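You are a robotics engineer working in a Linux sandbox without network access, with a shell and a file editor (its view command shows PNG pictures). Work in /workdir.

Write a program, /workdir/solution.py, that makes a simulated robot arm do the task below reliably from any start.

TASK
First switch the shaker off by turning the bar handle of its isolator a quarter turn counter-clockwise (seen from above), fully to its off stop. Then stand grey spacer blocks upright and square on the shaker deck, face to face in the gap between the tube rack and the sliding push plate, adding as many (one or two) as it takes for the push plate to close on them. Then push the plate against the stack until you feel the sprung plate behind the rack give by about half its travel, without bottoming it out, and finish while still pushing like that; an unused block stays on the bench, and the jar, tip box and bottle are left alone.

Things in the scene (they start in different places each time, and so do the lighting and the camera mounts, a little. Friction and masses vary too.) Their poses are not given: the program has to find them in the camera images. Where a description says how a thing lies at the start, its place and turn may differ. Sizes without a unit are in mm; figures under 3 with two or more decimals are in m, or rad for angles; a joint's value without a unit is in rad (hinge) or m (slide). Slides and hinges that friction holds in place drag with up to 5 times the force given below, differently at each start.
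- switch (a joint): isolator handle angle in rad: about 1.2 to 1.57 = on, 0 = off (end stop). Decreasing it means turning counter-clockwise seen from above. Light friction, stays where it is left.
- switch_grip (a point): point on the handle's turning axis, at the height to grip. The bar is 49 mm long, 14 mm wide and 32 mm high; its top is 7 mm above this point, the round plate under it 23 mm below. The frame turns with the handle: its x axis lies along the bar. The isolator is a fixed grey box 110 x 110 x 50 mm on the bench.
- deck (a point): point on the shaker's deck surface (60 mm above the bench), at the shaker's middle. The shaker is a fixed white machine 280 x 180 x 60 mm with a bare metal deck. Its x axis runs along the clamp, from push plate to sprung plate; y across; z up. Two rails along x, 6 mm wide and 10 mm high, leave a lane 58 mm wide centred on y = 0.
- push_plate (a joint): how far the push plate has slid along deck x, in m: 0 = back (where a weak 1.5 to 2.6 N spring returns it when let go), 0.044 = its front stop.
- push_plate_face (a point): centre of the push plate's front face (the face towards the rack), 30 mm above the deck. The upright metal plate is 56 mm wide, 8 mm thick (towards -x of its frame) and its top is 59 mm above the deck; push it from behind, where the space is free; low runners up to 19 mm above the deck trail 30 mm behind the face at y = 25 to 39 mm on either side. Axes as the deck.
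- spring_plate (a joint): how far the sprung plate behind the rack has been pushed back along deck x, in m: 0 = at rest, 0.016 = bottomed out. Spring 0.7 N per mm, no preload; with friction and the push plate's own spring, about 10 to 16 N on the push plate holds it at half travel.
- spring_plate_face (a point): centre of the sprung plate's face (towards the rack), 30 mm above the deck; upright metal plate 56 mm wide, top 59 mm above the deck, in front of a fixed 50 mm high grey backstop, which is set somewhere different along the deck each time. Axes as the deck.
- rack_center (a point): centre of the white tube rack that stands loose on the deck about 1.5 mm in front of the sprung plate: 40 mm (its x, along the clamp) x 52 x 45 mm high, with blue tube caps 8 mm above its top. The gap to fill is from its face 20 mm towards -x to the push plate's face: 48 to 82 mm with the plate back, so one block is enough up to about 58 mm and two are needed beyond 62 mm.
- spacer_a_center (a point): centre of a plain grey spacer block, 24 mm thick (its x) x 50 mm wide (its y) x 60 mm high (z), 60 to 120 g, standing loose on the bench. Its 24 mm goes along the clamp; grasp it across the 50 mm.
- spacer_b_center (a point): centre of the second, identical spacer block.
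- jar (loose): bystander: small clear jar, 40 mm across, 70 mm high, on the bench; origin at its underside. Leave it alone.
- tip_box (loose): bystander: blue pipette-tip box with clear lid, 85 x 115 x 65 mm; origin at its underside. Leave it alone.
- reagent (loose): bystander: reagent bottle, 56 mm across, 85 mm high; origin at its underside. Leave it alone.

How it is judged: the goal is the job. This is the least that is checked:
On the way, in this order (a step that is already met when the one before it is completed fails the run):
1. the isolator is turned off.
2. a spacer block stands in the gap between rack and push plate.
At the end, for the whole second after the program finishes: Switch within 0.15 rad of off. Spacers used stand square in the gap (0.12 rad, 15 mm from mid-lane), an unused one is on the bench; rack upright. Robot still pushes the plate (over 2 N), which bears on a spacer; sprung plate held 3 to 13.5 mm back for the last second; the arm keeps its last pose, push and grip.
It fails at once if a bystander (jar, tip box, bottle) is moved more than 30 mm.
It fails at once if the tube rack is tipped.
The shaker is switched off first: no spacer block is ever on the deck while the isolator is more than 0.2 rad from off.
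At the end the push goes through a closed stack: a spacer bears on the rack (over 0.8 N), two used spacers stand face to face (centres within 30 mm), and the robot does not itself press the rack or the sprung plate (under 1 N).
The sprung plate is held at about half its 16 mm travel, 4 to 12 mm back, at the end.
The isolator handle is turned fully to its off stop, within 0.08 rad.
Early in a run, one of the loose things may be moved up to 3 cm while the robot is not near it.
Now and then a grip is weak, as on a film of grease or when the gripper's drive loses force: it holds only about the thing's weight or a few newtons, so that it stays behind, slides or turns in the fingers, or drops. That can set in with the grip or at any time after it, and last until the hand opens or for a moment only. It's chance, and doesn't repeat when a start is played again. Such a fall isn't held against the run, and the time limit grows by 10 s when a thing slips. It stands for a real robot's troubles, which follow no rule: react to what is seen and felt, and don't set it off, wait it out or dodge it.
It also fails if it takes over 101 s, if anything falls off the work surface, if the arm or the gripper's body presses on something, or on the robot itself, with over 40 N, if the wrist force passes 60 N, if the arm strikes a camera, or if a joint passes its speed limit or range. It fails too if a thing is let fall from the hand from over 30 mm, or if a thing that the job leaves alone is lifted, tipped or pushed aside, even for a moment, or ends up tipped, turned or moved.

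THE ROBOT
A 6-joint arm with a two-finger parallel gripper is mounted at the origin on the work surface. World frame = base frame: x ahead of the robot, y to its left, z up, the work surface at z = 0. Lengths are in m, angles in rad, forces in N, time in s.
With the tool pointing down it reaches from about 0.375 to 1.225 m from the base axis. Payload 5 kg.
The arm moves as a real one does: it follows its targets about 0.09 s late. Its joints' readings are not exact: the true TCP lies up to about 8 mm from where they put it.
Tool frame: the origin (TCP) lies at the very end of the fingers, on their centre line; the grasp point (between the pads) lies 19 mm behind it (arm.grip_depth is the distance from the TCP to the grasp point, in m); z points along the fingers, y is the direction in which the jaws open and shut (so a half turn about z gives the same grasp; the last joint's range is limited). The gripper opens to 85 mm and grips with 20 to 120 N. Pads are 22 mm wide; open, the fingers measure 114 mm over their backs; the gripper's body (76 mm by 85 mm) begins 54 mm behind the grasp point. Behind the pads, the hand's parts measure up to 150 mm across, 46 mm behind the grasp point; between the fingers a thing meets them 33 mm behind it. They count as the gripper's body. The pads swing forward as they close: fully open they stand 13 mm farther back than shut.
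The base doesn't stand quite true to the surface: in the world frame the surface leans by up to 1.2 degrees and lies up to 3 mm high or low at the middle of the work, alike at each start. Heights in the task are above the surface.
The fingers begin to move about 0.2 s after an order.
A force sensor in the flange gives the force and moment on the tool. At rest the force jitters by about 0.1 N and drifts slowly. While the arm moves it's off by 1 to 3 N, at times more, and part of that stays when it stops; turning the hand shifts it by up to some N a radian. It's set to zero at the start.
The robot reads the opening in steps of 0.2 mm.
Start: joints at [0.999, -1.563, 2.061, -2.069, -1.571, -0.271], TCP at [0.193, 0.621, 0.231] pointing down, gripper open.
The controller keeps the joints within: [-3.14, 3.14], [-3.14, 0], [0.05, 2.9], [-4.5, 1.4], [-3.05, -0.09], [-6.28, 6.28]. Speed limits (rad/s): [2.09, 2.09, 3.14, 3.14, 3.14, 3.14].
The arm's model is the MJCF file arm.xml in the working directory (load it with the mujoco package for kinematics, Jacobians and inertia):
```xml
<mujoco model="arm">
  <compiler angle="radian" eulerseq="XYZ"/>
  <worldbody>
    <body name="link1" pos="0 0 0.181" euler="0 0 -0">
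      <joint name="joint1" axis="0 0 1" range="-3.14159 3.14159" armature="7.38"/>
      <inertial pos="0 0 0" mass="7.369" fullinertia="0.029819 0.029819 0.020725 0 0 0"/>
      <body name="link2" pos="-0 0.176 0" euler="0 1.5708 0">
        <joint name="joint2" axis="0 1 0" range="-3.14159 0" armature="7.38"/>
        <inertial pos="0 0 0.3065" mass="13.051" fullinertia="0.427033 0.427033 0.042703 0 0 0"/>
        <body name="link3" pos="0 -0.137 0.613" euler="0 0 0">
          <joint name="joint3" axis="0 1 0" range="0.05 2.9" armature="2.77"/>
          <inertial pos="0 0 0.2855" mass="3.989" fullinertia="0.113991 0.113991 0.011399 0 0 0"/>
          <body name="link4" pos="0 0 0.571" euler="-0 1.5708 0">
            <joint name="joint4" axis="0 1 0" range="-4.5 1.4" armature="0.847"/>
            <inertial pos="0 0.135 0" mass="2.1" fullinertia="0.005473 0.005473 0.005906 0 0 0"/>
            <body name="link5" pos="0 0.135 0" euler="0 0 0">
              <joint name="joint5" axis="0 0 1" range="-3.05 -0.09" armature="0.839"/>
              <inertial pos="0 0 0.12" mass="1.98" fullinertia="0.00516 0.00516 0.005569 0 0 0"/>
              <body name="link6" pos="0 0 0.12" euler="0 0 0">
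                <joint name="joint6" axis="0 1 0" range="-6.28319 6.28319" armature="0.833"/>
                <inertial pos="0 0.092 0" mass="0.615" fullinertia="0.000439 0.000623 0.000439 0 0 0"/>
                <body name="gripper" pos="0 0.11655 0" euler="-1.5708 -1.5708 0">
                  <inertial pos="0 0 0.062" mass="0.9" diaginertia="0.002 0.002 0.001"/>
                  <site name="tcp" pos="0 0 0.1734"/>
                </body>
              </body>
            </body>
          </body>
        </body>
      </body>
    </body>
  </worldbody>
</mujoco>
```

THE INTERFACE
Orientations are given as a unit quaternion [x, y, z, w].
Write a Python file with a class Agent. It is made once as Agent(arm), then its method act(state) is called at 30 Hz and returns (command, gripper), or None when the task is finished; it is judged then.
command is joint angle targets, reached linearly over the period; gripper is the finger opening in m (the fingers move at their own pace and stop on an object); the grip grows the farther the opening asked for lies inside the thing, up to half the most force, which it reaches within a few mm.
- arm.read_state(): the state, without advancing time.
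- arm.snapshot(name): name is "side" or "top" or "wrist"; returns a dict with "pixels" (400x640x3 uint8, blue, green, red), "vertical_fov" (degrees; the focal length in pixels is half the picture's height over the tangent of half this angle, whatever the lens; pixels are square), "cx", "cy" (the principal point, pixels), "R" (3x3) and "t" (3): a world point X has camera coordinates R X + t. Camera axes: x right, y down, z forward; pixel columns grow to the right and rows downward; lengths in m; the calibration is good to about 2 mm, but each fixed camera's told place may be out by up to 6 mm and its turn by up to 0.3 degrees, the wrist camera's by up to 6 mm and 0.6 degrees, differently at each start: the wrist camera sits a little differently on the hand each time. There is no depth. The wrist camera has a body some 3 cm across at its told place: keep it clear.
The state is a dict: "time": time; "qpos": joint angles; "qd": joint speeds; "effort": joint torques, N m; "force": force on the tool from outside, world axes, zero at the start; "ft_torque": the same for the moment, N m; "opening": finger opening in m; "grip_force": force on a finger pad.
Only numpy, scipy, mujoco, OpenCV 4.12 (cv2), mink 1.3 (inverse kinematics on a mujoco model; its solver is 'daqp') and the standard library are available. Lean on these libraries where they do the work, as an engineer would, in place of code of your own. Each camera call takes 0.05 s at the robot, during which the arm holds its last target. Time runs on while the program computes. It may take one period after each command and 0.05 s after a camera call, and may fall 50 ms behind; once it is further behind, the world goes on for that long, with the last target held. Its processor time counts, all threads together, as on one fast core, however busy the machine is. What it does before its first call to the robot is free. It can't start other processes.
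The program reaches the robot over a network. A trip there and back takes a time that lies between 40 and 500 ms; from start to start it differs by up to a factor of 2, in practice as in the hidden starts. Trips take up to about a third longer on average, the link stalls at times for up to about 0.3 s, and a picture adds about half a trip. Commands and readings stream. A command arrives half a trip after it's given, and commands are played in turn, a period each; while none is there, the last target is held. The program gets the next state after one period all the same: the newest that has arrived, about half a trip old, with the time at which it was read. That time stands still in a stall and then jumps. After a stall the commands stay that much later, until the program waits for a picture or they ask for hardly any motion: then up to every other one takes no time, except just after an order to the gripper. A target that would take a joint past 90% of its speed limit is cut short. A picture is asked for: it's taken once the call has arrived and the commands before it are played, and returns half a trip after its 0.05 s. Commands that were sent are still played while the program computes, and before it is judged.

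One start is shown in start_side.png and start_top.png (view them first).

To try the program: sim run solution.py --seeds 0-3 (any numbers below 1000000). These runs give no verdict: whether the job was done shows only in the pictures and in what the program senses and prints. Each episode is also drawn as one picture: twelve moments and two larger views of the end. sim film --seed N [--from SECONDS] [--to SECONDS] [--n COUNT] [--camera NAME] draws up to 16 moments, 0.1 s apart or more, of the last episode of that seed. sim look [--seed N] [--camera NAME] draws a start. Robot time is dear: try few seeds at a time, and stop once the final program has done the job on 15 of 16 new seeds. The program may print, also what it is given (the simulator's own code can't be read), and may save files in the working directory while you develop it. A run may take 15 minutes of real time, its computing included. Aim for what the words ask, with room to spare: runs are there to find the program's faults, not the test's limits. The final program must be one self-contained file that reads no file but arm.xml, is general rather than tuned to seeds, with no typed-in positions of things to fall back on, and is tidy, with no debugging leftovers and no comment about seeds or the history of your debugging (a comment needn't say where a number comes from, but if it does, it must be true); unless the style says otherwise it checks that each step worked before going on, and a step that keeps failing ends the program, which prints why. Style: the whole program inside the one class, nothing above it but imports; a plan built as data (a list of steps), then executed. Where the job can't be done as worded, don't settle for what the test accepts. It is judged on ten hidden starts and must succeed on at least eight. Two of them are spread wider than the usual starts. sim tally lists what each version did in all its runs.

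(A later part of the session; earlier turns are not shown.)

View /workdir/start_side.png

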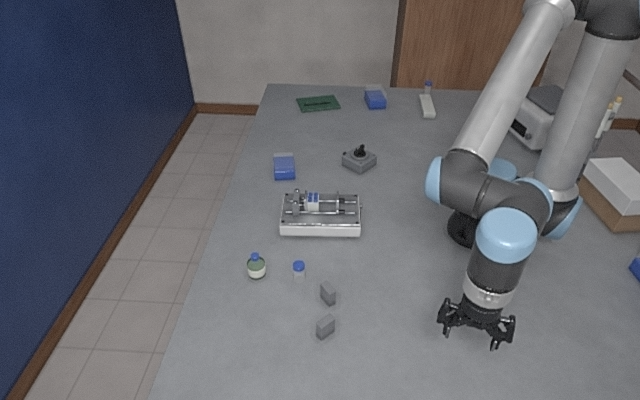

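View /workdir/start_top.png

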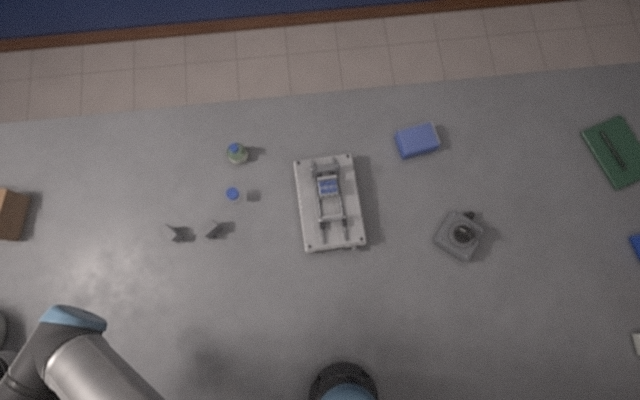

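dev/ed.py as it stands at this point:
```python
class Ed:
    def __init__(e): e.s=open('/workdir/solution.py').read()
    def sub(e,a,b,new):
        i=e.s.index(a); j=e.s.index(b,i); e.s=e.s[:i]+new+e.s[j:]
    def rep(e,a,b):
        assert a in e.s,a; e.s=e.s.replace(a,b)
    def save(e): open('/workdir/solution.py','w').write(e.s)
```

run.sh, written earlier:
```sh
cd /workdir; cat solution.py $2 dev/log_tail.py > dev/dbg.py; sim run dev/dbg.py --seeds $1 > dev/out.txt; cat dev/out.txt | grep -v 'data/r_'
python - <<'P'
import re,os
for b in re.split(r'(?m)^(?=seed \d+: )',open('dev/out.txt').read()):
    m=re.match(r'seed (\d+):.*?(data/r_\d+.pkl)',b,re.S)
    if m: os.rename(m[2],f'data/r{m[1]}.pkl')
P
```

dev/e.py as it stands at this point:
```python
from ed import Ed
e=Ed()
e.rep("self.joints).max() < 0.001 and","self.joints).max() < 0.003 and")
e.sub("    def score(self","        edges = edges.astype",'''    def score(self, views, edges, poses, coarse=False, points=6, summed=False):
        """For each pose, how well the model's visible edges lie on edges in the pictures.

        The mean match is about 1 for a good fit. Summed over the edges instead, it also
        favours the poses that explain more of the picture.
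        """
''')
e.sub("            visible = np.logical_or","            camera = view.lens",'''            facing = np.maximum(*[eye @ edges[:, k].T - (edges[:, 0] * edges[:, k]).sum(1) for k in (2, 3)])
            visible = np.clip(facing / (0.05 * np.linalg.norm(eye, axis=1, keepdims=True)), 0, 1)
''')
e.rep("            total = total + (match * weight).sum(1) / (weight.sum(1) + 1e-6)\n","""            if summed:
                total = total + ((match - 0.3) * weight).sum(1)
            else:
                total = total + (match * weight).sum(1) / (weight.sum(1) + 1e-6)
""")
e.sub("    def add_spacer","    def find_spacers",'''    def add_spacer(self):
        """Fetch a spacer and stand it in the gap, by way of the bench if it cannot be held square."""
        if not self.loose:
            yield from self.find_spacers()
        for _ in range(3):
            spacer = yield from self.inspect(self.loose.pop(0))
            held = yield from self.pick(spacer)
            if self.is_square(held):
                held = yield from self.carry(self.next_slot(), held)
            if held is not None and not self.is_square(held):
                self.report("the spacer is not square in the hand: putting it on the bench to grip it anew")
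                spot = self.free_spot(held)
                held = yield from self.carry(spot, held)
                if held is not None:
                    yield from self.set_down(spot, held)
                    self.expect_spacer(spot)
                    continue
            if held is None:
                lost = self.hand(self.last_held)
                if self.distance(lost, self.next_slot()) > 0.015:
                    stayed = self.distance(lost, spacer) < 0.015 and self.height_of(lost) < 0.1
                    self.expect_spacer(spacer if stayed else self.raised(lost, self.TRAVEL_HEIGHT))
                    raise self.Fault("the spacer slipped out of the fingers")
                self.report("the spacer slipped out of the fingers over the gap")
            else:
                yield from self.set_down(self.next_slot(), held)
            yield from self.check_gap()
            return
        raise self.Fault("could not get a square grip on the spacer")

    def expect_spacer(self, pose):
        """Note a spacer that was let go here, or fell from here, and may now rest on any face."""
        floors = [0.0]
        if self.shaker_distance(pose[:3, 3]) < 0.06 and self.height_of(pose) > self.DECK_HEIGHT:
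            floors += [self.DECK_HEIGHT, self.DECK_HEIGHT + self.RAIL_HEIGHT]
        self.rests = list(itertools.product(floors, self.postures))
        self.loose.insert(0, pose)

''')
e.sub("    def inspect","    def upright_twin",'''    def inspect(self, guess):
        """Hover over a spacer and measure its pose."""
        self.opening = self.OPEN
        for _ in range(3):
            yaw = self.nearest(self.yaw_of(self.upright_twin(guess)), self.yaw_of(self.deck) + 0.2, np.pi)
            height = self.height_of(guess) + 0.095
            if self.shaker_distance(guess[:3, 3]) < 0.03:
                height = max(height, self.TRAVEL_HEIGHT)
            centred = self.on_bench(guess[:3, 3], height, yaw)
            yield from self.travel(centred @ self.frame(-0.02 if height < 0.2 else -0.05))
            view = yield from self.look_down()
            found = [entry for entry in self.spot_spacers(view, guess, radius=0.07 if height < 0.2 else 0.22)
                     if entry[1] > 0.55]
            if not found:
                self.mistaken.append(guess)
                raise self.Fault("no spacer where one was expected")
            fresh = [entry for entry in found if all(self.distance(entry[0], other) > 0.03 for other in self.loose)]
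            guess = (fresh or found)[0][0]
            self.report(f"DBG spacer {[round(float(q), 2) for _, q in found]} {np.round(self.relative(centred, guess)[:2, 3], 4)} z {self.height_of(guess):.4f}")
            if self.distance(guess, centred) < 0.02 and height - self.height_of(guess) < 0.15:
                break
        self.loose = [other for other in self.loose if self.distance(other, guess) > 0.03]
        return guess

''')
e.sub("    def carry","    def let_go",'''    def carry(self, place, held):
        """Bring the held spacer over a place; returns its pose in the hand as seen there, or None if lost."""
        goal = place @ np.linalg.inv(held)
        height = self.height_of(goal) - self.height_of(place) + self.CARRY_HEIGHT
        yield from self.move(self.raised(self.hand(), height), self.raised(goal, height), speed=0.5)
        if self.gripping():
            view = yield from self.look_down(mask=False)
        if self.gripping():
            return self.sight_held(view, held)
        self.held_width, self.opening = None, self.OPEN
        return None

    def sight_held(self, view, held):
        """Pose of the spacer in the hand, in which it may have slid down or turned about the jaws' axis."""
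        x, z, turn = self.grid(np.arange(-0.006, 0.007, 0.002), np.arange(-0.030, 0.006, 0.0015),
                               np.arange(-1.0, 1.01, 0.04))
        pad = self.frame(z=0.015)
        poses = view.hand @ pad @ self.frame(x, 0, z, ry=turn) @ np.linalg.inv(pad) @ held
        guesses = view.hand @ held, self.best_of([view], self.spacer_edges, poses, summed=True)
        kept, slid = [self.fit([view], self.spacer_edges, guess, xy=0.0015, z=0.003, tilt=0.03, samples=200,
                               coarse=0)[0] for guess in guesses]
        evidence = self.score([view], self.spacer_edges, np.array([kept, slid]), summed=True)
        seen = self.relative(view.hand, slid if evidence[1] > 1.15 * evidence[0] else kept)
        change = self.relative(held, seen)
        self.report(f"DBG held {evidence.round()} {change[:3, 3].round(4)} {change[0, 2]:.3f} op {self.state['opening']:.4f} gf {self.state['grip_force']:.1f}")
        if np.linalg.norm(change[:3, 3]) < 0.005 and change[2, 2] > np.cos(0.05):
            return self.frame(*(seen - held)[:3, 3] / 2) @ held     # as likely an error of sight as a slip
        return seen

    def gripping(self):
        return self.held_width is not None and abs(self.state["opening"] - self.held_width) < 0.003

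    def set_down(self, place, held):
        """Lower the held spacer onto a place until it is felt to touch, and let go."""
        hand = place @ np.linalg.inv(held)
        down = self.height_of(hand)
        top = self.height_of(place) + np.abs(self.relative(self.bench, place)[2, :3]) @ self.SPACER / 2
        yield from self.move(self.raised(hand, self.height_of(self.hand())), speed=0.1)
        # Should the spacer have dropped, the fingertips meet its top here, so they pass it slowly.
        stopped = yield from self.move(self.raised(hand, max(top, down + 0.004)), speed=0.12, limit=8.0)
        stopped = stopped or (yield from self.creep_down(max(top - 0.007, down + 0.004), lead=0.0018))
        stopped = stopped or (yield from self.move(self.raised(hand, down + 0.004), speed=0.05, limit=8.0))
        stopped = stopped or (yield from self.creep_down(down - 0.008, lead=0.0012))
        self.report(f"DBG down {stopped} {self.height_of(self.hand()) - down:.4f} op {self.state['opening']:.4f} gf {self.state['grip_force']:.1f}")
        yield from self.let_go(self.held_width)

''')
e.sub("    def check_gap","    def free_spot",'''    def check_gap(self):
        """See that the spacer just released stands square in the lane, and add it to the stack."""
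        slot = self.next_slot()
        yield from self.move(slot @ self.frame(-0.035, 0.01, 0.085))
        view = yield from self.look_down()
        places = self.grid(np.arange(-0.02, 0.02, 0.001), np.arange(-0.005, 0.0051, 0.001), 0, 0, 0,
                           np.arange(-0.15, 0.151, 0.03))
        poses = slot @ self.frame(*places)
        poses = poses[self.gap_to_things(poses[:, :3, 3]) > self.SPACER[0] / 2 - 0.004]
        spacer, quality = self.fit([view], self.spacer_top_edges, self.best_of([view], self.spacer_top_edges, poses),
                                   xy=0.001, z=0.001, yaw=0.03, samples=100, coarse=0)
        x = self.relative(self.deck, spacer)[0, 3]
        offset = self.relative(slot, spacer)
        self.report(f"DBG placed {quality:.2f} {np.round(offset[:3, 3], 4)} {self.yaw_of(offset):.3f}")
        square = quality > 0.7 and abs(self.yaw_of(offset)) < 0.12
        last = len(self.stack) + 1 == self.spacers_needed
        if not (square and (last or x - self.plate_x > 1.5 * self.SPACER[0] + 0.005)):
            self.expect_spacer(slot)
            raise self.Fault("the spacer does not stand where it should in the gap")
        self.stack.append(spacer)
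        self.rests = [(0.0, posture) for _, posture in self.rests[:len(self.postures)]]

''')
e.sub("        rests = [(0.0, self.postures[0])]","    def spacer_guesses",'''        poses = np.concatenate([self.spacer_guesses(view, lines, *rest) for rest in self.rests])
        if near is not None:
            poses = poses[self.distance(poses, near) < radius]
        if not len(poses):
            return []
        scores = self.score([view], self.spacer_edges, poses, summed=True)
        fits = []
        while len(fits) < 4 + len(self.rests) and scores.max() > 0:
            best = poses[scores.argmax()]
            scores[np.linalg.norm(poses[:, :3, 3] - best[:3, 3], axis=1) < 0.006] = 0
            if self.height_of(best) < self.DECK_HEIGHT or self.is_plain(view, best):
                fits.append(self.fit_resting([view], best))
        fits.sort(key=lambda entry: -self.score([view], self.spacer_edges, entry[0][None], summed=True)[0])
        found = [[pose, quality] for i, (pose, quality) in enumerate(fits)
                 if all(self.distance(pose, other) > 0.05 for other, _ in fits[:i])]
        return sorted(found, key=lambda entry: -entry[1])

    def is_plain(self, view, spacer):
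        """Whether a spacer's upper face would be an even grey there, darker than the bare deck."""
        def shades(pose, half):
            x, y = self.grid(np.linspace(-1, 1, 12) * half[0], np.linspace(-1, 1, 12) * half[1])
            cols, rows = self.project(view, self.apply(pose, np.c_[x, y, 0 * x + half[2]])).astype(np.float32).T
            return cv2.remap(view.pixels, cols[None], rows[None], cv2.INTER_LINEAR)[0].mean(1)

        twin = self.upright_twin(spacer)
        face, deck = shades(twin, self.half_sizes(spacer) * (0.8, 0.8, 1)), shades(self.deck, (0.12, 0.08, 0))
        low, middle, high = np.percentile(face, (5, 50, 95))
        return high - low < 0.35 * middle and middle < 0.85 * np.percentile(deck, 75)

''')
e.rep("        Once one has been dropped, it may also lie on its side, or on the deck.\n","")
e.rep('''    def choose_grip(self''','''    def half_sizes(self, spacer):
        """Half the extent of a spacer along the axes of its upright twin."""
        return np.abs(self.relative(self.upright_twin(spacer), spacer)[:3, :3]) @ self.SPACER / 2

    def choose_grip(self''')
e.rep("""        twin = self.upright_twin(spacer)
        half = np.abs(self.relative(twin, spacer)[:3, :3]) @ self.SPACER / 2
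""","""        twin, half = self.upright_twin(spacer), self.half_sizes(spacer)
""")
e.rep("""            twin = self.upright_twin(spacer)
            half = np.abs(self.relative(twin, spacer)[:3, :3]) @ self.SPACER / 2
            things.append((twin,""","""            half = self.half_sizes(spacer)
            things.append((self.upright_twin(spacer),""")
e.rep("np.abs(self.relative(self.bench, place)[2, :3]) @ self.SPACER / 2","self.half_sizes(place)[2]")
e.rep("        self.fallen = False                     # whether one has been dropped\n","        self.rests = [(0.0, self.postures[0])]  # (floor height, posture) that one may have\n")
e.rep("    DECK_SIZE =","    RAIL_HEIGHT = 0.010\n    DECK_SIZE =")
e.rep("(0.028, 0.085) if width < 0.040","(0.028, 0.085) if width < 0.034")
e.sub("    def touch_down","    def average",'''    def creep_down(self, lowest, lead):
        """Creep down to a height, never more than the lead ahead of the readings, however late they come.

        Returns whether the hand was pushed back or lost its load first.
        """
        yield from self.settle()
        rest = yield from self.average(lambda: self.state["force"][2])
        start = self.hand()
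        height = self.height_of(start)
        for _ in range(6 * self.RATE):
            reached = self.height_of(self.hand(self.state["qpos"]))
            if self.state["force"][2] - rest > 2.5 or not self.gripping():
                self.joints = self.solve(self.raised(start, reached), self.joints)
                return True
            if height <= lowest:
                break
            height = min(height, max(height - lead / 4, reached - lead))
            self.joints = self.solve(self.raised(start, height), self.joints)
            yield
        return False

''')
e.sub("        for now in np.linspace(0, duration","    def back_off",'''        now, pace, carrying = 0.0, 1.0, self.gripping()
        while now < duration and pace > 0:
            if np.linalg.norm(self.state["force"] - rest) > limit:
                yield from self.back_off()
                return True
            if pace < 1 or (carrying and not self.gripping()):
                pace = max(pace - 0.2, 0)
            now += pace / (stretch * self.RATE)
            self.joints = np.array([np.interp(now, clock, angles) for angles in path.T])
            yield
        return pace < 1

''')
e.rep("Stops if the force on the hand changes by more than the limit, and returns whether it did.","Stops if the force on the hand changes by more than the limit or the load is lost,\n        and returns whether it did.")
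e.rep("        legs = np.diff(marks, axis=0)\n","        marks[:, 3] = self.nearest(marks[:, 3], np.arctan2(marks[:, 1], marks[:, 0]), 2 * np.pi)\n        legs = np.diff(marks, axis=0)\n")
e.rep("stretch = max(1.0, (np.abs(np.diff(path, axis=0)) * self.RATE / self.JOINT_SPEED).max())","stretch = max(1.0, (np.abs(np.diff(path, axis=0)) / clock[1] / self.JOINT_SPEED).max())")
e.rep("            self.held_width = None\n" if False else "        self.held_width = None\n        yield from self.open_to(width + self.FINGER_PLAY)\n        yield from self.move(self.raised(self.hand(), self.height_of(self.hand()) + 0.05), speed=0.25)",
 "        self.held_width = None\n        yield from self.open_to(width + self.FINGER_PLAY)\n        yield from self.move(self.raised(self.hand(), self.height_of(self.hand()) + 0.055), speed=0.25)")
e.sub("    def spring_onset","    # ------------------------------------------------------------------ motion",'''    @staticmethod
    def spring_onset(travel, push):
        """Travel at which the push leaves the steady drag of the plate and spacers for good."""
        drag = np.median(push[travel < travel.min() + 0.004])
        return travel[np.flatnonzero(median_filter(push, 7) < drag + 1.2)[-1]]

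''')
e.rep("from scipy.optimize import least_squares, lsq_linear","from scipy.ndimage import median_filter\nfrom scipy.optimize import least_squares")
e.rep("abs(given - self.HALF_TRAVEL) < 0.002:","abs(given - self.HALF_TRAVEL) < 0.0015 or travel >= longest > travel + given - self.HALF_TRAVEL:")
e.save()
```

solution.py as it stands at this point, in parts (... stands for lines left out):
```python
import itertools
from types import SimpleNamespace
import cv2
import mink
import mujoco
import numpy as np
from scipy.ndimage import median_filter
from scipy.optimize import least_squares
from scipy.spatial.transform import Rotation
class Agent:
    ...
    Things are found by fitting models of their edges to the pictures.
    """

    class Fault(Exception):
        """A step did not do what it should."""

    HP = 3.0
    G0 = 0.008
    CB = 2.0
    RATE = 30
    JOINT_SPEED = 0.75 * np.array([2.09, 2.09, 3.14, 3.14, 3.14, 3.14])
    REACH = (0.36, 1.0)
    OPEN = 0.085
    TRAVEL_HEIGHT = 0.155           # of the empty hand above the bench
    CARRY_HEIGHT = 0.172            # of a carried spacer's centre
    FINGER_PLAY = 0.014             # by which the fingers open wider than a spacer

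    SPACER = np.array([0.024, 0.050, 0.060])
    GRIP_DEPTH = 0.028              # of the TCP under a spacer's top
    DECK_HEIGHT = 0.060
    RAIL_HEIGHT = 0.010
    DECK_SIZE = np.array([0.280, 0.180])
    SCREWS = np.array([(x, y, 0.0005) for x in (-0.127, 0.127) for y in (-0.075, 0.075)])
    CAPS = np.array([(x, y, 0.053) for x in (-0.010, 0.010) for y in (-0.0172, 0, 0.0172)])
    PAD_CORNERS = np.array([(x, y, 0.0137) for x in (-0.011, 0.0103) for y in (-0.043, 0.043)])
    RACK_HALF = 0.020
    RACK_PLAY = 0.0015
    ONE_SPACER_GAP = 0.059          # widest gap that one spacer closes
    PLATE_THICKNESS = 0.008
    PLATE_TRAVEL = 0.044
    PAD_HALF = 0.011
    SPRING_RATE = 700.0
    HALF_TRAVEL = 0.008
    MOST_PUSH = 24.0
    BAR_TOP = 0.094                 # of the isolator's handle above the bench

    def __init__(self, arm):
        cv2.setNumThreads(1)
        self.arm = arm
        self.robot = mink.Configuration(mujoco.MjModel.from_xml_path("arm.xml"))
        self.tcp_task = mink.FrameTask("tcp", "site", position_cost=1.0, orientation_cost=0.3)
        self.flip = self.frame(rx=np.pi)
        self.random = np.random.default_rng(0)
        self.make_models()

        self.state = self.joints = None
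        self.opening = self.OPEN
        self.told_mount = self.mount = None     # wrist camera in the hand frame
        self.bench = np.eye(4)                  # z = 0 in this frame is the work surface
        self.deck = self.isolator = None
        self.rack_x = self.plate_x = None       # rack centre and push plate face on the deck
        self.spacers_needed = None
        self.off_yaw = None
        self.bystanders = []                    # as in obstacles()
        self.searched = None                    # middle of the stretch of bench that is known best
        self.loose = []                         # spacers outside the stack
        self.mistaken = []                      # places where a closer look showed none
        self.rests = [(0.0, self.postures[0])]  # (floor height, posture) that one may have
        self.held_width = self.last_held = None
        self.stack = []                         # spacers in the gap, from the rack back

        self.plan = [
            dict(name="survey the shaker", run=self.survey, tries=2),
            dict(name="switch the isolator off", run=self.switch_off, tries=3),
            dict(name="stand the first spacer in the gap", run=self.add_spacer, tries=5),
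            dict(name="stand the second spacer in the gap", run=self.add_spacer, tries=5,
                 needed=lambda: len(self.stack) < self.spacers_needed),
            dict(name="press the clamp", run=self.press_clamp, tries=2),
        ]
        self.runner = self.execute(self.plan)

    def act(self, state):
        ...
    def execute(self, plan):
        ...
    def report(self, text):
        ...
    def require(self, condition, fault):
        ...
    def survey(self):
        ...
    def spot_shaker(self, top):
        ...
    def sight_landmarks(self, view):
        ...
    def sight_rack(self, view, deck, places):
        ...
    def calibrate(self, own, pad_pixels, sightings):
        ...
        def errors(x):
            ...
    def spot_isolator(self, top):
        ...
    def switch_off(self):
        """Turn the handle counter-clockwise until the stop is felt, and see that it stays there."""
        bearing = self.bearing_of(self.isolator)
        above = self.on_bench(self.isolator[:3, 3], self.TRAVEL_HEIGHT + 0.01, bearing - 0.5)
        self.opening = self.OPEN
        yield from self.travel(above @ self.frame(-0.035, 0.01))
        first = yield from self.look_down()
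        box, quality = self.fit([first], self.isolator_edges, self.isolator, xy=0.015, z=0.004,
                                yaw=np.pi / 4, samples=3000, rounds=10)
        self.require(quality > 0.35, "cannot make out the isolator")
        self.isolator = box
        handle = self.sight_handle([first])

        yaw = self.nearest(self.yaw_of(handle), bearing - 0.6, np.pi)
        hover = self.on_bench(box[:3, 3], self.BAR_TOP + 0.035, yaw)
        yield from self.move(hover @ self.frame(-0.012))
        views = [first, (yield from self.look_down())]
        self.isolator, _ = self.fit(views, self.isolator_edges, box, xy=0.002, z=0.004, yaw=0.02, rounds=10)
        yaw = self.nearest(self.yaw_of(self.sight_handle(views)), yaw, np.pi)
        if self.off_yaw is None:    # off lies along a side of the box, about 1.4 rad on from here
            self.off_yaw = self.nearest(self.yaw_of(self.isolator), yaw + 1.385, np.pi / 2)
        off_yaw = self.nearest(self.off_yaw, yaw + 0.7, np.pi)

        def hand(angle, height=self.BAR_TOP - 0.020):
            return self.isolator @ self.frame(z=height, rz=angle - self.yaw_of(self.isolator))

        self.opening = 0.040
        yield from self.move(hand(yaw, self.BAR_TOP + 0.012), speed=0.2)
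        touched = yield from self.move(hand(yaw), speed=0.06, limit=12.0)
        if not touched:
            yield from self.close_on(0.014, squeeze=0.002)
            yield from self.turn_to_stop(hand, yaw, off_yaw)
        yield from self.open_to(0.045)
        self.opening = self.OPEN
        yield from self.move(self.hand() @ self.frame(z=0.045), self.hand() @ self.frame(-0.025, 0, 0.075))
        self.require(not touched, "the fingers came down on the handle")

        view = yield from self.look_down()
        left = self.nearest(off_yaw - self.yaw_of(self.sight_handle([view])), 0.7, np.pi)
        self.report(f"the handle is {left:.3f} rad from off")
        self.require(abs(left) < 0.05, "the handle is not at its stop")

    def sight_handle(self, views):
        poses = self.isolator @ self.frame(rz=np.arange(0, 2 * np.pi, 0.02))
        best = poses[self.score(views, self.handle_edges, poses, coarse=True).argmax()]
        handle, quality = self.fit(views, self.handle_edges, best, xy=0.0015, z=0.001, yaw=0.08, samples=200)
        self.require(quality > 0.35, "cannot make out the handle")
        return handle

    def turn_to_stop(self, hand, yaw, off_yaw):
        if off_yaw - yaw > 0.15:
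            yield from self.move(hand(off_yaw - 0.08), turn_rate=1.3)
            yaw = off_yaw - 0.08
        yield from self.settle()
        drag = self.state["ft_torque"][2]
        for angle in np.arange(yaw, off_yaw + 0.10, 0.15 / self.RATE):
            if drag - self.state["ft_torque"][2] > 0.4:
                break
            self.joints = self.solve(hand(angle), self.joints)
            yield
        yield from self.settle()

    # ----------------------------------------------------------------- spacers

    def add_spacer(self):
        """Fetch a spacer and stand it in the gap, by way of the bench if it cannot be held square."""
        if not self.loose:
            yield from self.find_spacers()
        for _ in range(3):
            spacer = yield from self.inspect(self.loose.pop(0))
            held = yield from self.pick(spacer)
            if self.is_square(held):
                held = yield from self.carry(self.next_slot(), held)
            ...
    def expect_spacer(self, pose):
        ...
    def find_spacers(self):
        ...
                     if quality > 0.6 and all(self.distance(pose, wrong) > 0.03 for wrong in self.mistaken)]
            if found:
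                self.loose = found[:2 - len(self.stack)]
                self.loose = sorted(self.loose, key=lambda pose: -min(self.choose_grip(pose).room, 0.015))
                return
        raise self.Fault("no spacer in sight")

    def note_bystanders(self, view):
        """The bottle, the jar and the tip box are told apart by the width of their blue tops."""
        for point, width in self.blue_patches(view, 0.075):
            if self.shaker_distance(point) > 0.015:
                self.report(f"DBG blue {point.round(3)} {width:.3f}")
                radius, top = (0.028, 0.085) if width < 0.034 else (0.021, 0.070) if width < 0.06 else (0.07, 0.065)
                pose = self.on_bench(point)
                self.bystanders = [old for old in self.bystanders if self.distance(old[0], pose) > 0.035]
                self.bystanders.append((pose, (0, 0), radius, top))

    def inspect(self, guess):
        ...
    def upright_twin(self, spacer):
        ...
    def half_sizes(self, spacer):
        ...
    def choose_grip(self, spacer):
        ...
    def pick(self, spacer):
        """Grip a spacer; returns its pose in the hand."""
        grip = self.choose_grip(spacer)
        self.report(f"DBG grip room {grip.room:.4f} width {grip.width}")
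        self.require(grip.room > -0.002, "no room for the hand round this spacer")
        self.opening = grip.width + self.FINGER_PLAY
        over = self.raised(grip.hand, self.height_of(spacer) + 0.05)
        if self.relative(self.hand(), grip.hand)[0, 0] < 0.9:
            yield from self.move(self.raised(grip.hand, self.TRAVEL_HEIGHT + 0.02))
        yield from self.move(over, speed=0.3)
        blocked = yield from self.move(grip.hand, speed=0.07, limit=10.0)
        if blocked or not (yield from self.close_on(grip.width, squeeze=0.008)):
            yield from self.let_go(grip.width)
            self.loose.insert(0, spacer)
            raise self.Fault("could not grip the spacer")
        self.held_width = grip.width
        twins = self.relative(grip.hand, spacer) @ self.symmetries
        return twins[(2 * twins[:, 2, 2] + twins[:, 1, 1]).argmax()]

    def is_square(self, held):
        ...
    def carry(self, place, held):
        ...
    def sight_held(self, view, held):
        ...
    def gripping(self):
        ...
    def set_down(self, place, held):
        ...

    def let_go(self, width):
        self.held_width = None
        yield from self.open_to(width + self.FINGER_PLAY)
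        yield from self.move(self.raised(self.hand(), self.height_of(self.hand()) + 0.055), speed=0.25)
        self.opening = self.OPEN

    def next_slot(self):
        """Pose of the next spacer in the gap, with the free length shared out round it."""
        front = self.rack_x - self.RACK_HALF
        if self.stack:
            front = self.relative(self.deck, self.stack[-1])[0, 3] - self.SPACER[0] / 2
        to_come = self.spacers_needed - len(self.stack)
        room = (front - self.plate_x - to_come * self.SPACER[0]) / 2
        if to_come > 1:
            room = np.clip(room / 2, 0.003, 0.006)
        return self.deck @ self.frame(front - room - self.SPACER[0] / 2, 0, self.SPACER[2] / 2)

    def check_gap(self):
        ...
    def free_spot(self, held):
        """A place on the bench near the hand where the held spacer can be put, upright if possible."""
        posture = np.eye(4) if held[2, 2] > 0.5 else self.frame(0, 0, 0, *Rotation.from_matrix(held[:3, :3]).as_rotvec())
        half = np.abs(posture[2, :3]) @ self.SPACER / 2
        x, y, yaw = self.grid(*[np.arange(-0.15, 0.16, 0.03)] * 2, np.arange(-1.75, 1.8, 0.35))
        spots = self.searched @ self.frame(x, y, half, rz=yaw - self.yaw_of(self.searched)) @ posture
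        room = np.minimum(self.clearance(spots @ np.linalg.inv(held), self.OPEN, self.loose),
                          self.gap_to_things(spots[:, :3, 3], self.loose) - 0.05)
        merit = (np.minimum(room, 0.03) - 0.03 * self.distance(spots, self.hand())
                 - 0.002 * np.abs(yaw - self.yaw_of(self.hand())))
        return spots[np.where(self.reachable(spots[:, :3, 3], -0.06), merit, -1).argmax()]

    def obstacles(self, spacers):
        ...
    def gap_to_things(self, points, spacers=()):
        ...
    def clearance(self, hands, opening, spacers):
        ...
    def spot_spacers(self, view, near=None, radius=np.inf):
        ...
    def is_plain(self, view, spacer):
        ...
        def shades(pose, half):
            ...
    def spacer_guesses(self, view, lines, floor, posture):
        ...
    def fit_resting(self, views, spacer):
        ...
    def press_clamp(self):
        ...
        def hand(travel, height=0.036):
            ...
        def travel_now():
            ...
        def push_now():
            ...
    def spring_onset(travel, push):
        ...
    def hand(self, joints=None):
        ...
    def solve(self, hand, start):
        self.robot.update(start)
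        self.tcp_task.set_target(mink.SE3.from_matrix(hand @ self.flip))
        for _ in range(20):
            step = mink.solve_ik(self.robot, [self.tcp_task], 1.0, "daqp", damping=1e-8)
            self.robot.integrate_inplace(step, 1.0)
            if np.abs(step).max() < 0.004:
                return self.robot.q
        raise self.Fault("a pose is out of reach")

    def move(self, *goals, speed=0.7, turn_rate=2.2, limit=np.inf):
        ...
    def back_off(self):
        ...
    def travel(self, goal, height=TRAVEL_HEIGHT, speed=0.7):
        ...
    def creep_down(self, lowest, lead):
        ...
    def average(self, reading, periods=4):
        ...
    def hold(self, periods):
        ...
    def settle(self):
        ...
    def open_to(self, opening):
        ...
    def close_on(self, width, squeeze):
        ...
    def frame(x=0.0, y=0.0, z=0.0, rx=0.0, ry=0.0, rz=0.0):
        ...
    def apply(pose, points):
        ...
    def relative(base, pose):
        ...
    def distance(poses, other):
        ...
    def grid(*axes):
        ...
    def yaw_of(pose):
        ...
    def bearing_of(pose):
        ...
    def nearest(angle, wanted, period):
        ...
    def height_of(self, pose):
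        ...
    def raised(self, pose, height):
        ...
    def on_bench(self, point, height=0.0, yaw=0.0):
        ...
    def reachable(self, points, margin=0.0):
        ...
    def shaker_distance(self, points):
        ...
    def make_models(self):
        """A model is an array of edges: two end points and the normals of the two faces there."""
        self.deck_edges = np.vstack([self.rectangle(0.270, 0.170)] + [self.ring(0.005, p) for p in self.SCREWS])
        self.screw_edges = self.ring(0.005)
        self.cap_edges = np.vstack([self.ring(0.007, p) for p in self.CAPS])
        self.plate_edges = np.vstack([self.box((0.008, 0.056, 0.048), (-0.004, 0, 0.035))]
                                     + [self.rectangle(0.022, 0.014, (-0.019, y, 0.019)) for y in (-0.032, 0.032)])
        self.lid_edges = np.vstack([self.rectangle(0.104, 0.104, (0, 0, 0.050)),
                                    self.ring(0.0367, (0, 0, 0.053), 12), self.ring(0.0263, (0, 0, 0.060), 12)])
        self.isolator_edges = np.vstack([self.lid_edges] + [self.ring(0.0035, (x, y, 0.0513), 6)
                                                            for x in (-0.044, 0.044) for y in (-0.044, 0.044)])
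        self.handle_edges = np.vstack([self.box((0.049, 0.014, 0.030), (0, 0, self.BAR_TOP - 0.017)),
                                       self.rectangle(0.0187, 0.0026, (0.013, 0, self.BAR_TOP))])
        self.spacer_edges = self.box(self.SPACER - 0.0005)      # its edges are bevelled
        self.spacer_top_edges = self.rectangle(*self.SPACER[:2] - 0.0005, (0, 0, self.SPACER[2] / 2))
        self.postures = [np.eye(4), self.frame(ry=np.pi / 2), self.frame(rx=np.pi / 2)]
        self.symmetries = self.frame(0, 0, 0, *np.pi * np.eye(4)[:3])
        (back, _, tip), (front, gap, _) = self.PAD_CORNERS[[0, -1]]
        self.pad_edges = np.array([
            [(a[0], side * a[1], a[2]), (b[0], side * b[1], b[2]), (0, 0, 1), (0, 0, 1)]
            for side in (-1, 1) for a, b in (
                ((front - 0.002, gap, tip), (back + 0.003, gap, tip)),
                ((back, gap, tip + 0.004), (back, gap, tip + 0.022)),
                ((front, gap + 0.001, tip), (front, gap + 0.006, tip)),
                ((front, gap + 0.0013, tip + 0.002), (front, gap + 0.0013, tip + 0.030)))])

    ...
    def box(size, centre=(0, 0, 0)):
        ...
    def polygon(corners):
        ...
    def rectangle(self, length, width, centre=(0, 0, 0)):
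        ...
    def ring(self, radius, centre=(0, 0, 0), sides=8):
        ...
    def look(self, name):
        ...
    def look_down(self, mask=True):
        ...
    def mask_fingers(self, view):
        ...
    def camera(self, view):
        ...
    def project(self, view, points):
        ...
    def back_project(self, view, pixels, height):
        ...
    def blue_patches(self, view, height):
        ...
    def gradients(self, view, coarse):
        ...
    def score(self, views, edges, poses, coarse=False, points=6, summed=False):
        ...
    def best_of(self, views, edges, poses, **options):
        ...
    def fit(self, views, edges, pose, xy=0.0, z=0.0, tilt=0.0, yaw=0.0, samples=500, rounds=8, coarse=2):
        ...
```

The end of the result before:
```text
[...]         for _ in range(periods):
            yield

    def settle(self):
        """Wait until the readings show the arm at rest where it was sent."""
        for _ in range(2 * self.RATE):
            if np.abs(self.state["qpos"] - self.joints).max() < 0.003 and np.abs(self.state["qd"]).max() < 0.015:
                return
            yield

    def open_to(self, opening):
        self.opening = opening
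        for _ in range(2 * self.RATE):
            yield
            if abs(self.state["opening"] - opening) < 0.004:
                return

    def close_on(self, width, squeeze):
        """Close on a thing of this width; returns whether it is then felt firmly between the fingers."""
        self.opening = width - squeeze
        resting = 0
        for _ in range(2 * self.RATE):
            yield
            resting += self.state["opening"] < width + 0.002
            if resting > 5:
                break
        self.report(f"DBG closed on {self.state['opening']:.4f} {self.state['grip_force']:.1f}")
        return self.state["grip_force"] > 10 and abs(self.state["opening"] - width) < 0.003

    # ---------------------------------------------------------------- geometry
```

```bash
cd /workdir; cat > dev/e.py <<'E'
from ed import Ed
e=Ed()
e.rep("    HP = 3.0\n    G0 = 0.008\n    CB = 2.0\n","");e.rep("self.HP *","3 *");e.rep("self.G0","0.008");e.rep("self.CB","2.0")
e.rep("    SPRING_RATE = 700.0\n","")
e.rep("self.box(self.SPACER - 0.0005) ","self.box(self.SPACER - 0.001)  ");e.rep("self.SPACER[:2] - 0.0005","self.SPACER[:2] - 0.001")
e.rep('''        if not touched:
            yield from self.close_on(0.014, squeeze=0.002)
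            yield from self.turn_to_stop(hand, yaw, off_yaw)
''','''        gripped = not touched and (yield from self.close_on(self.BAR_WIDTH, squeeze=0.002))
        stopped = gripped and (yield from self.turn_to_stop(hand, yaw, off_yaw))
''')
e.rep('''        self.require(not touched, "the fingers came down on the handle")
''','''        self.require(gripped, "could not grip the handle")
        self.require(stopped, "the handle's stop was not felt")
''')
e.rep("    BAR_TOP =","    BAR_WIDTH = 0.014\n    BAR_TOP =")
e.sub("    def turn_to_stop","    # ----------------------------------------------------------------- spacers",'''    def turn_to_stop(self, hand, yaw, off_yaw):
        """Turn briskly to near off, then slowly on; returns whether the stop was felt."""
        def at_stop():
            return drag - self.state["ft_torque"][2] > 0.4

        if off_yaw - yaw > 0.1:
            yaw = off_yaw - 0.08
            yield from self.move(hand(yaw), turn_rate=1.3)
        yield from self.settle()
        drag = self.state["ft_torque"][2]
        for angle in np.arange(yaw, off_yaw + 0.12, 0.15 / self.RATE):
            if at_stop():
                break
            self.joints = self.solve(hand(angle), self.joints)
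            yield
        yield from self.settle()
        return at_stop()

''')
e.sub("    def add_spacer","    def expect_spacer",'''    def add_spacer(self):
        """Fetch a spacer and stand it in the gap, by way of the bench if it cannot be held square."""
        if not self.loose:
            yield from self.find_spacers()
        slot = self.next_slot()
        for _ in range(3):
            spacer = yield from self.inspect(self.loose.pop(0))
            yield from self.pick(spacer)
            if self.held_square():
                yield from self.carry(spacer, slot)
            if self.held is None or (self.held_square() and (yield from self.set_down(slot))):
                yield from self.check_gap(slot)
                return
            self.report("the spacer cannot go in as it is held: putting it on the bench to grip it anew")
            spot = self.free_spot()
            yield from self.carry(spacer, spot)
            if self.held is not None and not (yield from self.set_down(spot)):
                yield from self.let_go(self.held_width)
            self.expect_spacer(spot)
        raise self.Fault("could not get a square grip on the spacer")

''')
e.rep('''        """Grip a spacer; returns its pose in the hand."""''','''        """Grip a spacer and note its pose in the hand."""''')
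e.sub("        return twins[(2 *","    def next_slot",'''        self.held = twins[(2 * twins[:, 2, 2] + twins[:, 1, 1]).argmax()]

    def gripping(self):
        return self.held is not None and abs(self.state["opening"] - self.held_width) < 0.003

    def held_square(self):
        return self.held is not None and self.held[1, 1] > 0.9 and self.held[2, 2] > np.cos(0.12)

    def carry(self, origin, place):
        """Bring the held spacer over a place and see how it sits in the hand. Losing it on the way is a fault."""
        goal = place @ np.linalg.inv(self.held)
        height = self.height_of(goal) - self.height_of(place) + self.CARRY_HEIGHT
        yield from self.move(self.raised(self.hand(), height), self.raised(goal, height), speed=0.5)
        if self.gripping():
            view = yield from self.look_down(mask=False)
            if self.gripping():
                self.held = self.sight_held(view)
                return
        self.held, self.opening = None, self.OPEN
        lost = self.hand(self.last_held)
        if self.distance(lost, goal) < 0.015:
            self.report("the spacer slipped out of the fingers over its place")
            return
        stayed = self.distance(lost, origin) < 0.02 and self.height_of(lost) < self.height_of(origin) + 0.06
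        self.expect_spacer(origin if stayed else self.on_bench(lost[:3, 3], self.TRAVEL_HEIGHT, self.yaw_of(lost)))
        raise self.Fault("the spacer slipped out of the fingers")

    def sight_held(self, view):
        """Pose of the spacer in the hand, in which it may have slid down or turned about the jaws' axis."""
        x, z, turn = self.grid(np.arange(-0.006, 0.007, 0.002), np.arange(-0.030, 0.006, 0.0015),
                               np.arange(-1.0, 1.01, 0.04))
        pad = self.frame(z=0.015)
        poses = view.hand @ pad @ self.frame(x, 0, z, ry=turn) @ np.linalg.inv(pad) @ self.held
        guesses = view.hand @ self.held, self.best_of([view], self.spacer_edges, poses, summed=True)
        kept, slid = [self.fit([view], self.spacer_edges, guess, xy=0.0015, z=0.002, tilt=0.02, samples=200,
                               coarse=0)[0] for guess in guesses]
        evidence = self.score([view], self.spacer_edges, np.array([kept, slid]), summed=True)
        seen = self.relative(view.hand, slid)
        seen[1, 3] = 0      # the jaws centre it
        change = self.relative(self.held, seen)
        self.report(f"DBG held {evidence.round()} {change[:3, 3].round(4)} {change[0, 2]:.3f} op {self.state['opening']:.4f} gf {self.state['grip_force']:.1f}")
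        moved = np.linalg.norm(change[:3, 3]) > 0.006 or change[2, 2] < np.cos(0.07)
        return seen if moved and evidence[1] > 1.15 * evidence[0] else self.held

    def set_down(self, place):
        """Lower the held spacer until it is felt to touch, and let go; returns False if it snags on the way."""
        hand = place @ np.linalg.inv(self.held)
        down = self.height_of(hand)
        near = down + 0.004
        top = self.height_of(place) + self.half_sizes(place)[2]
        yield from self.move(self.raised(hand, self.height_of(self.hand())), speed=0.1)
        # Should the spacer have dropped, the fingertips meet its top here, so they pass it slowly.
        stopped = yield from self.move(self.raised(hand, max(top, near)), speed=0.12, limit=8.0)
        stopped = stopped or (yield from self.creep_down(max(top - 0.007, near), lead=0.0018))
        if stopped and self.gripping() and self.height_of(self.hand()) > max(top, near):
            return False
        stopped = stopped or (yield from self.move(self.raised(hand, near), speed=0.04, limit=6.0))
        stopped = stopped or (yield from self.creep_down(down - 0.008, lead=0.0012))
        self.report(f"DBG down {stopped} {self.height_of(self.hand()) - down:.4f} op {self.state['opening']:.4f} gf {self.state['grip_force']:.1f}")
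        yield from self.let_go(self.held_width)
        return True

    def let_go(self, width):
        self.held = None
        yield from self.open_to(width + self.FINGER_PLAY)
        yield from self.move(self.raised(self.hand(), self.height_of(self.hand()) + 0.055), speed=0.25)
        self.opening = self.OPEN

''')
e.rep('''        room = (front - self.plate_x - to_come * self.SPACER[0]) / 2
        if to_come > 1:
            room = np.clip(room / 2, 0.003, 0.006)
''','''        room = (front - self.plate_x - to_come * self.SPACER[0]) / (to_come + 1)
''')
e.rep("    def check_gap(self):","    def check_gap(self, slot):");e.rep('''stack."""
        slot = self.next_slot()
''','''stack."""
''')
e.sub("    def free_spot","        half = np.abs(posture",'''    def free_spot(self):
        """A place on the bench near the hand where the held spacer can be put, upright if possible."""
        posture = np.eye(4)
        if self.held[2, 2] < 0.5:
            posture[:3, :3] = np.round(self.held[:3, :3])
''')
e.rep("spots @ np.linalg.inv(held), self.OPEN","spots @ np.linalg.inv(self.held), self.OPEN")
e.rep("        self.held_width = self.last_held = None\n","        self.held = self.held_width = None      # pose of the spacer in the hand, and its width there\n        self.last_held = None                   # joint angles at which it was last felt\n")
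e.sub("    def note_bystanders","    def inspect",'''    def note_bystanders(self, view, spacer=None):
        """The bottle, the jar and the tip box are told apart by the width of their blue tops."""
        for point, width in self.blue_patches(view, 0.075):
            pose = self.on_bench(point)
            known = any(self.distance(pose, old[0]) < 0.02 for old in self.bystanders)
            mirrored = spacer is not None and self.distance(pose, spacer) < 0.04
            if not known and not mirrored and self.shaker_distance(point) > 0.015:
                self.report(f"DBG blue {point.round(3)} {width:.3f}")
                radius, top = (0.028, 0.085) if width < 0.034 else (0.021, 0.070) if width < 0.06 else (0.07, 0.065)
                self.bystanders.append((pose, (0, 0), radius, top))

''')
e.rep("        self.loose = [other for other in self.loose if self.distance(other, guess) > 0.03]\n","        self.note_bystanders(view, guess)\n        self.loose = [other for other in self.loose if self.distance(other, guess) > 0.03]\n")
e.rep("""            if np.abs(step).max() < 0.004:
""","""            if np.abs(self.tcp_task.compute_error(self.robot)).max() < 3e-5:
""")
e.rep(" or travel >= longest > travel + given - self.HALF_TRAVEL:",":")
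e.save()
E
python dev/e.py
cat > dev/inject.py <<'E'


_Plain = Agent
class Agent(_Plain):
    DIST = __D__
    _n = 0
    def act(s, st):
        r = super().act(st)
        if r is not None and s.held is not None and s._n == 0 and len(s.stack) == min(__K__, s.spacers_needed - 1) and s.height_of(s.hand()) > .15 and s.distance(s.hand(), s.next_slot()) < s.DIST:
            s._n = 1; s.report('INJECT')
        if r is not None and 0 < s._n < 9:
            s._n += 1; return r[0], .056
        return r
E
inj(){ sed "s/__D__/$2/; s/__K__/$3/" dev/inject.py > dev/inj.py; bash dev/run.sh $1 dev/inj.py | grep -v 'DBG blue\|closed on 0.013\|drawn'; }
inj 7 0.25 0; inj 8 0.05 0; inj 9 0.0003 0
```

```text
seed 7: ran (64.73 s, 0.6 s of it while the program computed)
  peaks (forces smoothed over 0.04 s; joint_speed as a share of its limit): {'wrist_N': 13.99, 'joint_speed': 0.74}
  printed:
    [  4.8 s] the gap is 59.4 mm and takes 2 spacer(s)
    [  4.8 s] survey the shaker: done
    [ 15.5 s] the handle is -0.010 rad from off
    [ 15.5 s] switch the isolator off: done
    [ 17.9 s] DBG found [([0.474, 0.313], 1.9), ([0.384, 0.372], 1.97), ([0.311, -0.251], 0.72)]
    [ 20.8 s] DBG spacer [1.15] [ 0.0004 -0.0011] z 0.0301
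    [ 20.8 s] DBG grip room 0.0266 width 0.05
    [ 23.5 s] DBG closed on 0.0492 62.9
    [ 24.6 s] INJECT
    [ 25.2 s] stand the first spacer in the gap: the spacer slipped out of the fingers
    [ 26.4 s] DBG spacer [1.17, 0.93, 0.6] [0.0062 0.0966] z 0.0303
    [ 28.0 s] DBG spacer [0.99] [-0.0019 -0.0014] z 0.0293
    [ 28.0 s] DBG grip room 0.0328 width 0.05
    [ 30.7 s] DBG closed on 0.0489 63.8
    [ 32.5 s] DBG held [30. 33.] [-0.0008  0.      0.0013] 0.017 op 0.0489 gf 63.1
    [ 37.2 s] DBG down True -0.0020 op 0.0489 gf 63.8
    [ 39.0 s] DBG placed 1.20 [0.     0.0006 0.0014] -0.007
    [ 39.0 s] stand the first spacer in the gap: done
    [ 40.6 s] DBG spacer [0.89] [-0.0026  0.0012] z 0.0306
    [ 40.6 s] DBG grip room 0.0176 width 0.05
    [ 43.3 s] DBG closed on 0.0489 63.2
    [ 44.2 s] stand the second spacer in the gap: the spacer slipped out of the fingers
    [ 45.2 s] DBG spacer [0.87] [0.0006 0.0005] z 0.0299
    [ 45.2 s] DBG grip room 0.0169 width 0.05
    [ 48.0 s] DBG closed on 0.0489 63.5
    [ 49.9 s] DBG held [35. 38.] [ 0.0022 -0.      0.0036] 0.024 op 0.0489 gf 62.8
    [ 54.7 s] DBG down True -0.0021 op 0.0489 gf 63.5
    [ 56.6 s] DBG placed 1.22 [ 0.0025  0.0007 -0.0014] -0.009
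    [ 56.6 s] stand the second spacer in the gap: done
    [ 62.4 s] DBG closed 0.0129 onset 0.0119
    [ 63.3 s] pushing with 9.7 N; the sprung plate has given 8.0 mm by feel and 7.5 mm by sight 0.88
    [ 63.3 s] press the clamp: done
1 run
seed 8: ran (76.34 s, 1.21 s of it while the program computed)
  peaks (forces smoothed over 0.04 s; joint_speed as a share of its limit): {'wrist_N': 22.13, 'joint_speed': 0.74}
  printed:
    [  4.9 s] the gap is 77.8 mm and takes 2 spacer(s)
    [  4.9 s] survey the shaker: done
    [ 15.3 s] the handle is -0.013 rad from off
    [ 15.3 s] switch the isolator off: done
    [ 17.9 s] DBG found [([0.459, 0.284], 1.97), ([0.575, 0.236], 0.77), ([0.564, 0.284], 0.63), ([0.393, -0.113], 0.51), ([0.488, -0.226], 0.48)]
    [ 19.8 s] DBG spacer [1.1] [-0.0007 -0.0006] z 0.0297
    [ 19.8 s] DBG grip room 0.0283 width 0.05
    [ 22.4 s] DBG closed on 0.0489 63.2
    [ 23.5 s] INJECT
    [ 23.9 s] stand the first spacer in the gap: the spacer slipped out of the fingers
    [ 24.9 s] DBG spacer [1.08, 0.92, 0.89] [ 0.0135 -0.0182] z 0.0907
    [ 26.1 s] stand the first spacer in the gap: no spacer where one was expected
    [ 27.7 s] DBG spacer [0.98] [-0.0012  0.0007] z 0.0301
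    [ 27.7 s] DBG grip room 0.0271 width 0.05
    [ 30.4 s] DBG closed on 0.0489 64.2
    [ 32.1 s] DBG held [48. 32.] [-0.0034  0.     -0.0068] -0.007 op 0.0489 gf 63.7
    [ 36.3 s] DBG down True 0.0004 op 0.0489 gf 64.4
    [ 38.0 s] DBG placed 1.25 [ 0.0005 -0.0018  0.0013] 0.002
    [ 38.0 s] stand the first spacer in the gap: done
    [ 39.6 s] DBG found [([0.454, 0.248], 1.78), ([0.524, -0.07], 0.58), ([0.397, -0.112], 0.4)]
    [ 41.5 s] DBG spacer [1.08] [ 0.0002 -0.0015] z 0.0120
    [ 41.5 s] DBG grip room 0.0564 width 0.05
    [ 45.3 s] DBG closed on 0.0487 61.0
    [ 45.3 s] the spacer cannot go in as it is held: putting it on the bench to grip it anew
    [ 48.0 s] DBG held [43. 45.] [-0.0002  0.      0.0024] 0.007 op 0.0485 gf 62.0
    [ 53.6 s] DBG down True -0.0030 op 0.0485 gf 62.6
    [ 55.7 s] DBG spacer [0.79] [-0.0016  0.0008] z 0.0295
    [ 55.7 s] DBG grip room 0.0447 width 0.05
    [ 58.4 s] DBG closed on 0.0489 63.5
    [ 60.1 s] DBG held [41. 41.] [0.0003 0.     0.0005] -0.019 op 0.0489 gf 63.0
    [ 64.7 s] DBG down True -0.0007 op 0.0489 gf 63.7
    [ 66.6 s] DBG placed 1.19 [ 0.0004 -0.0006 -0.0015] -0.002
    [ 66.6 s] stand the second spacer in the gap: done
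    [ 73.7 s] DBG closed 0.0313 onset 0.0318
    [ 74.9 s] pushing with 9.7 N; the sprung plate has given 8.0 mm by feel and 8.3 mm by sight 0.81
    [ 74.9 s] press the clamp: done
1 run
seed 9: ran (51.38 s, 0.66 s of it while the program computed)
  peaks (forces smoothed over 0.04 s; joint_speed as a share of its limit): {'wrist_N': 14.27, 'joint_speed': 0.69}
  printed:
    [  4.8 s] the gap is 72.5 mm and takes 2 spacer(s)
    [  4.8 s] survey the shaker: done
    [ 14.6 s] the handle is -0.006 rad from off
    [ 14.6 s] switch the isolator off: done
    [ 16.8 s] DBG found [([0.485, 0.205], 1.47), ([0.54, 0.275], 0.66), ([0.603, -0.45], 0.61), ([0.709, -0.288], 0.52), ([0.636, 0.252], 0.43)]
    [ 18.6 s] DBG spacer [0.83] [-0.0038 -0.0013] z 0.0298
    [ 18.6 s] DBG grip room 0.0345 width 0.05
    [ 21.4 s] DBG closed on 0.0492 61.2
    [ 23.2 s] DBG held [29. 17.] [ 0.0003  0.     -0.0263] 0.342 op 0.0492 gf 61.9
    [ 27.7 s] DBG down True -0.0007 op 0.0492 gf 62.2
    [ 29.4 s] DBG placed 1.04 [ 0.0013  0.0005 -0.0014] 0.036
    [ 29.4 s] stand the first spacer in the gap: done
    [ 31.0 s] DBG spacer [0.93] [-0.0018  0.0005] z 0.0293
    [ 31.0 s] DBG grip room 0.0423 width 0.05
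    [ 33.6 s] DBG closed on 0.0489 63.6
    [ 35.6 s] DBG held [41. 41.] [ 0.0001 -0.      0.0001] -0.002 op 0.0489 gf 63.0
    [ 40.2 s] DBG down True -0.0015 op 0.0489 gf 63.9
    [ 42.0 s] DBG placed 1.19 [ 0.0005  0.0005 -0.001 ] -0.006
    [ 42.0 s] stand the second spacer in the gap: done
    [ 48.7 s] DBG closed 0.0260 onset 0.0269
    [ 50.0 s] pushing with 10.4 N; the sprung plate has given 8.0 mm by feel and 8.7 mm by sight 0.85
    [ 50.0 s] press the clamp: done
1 run
```

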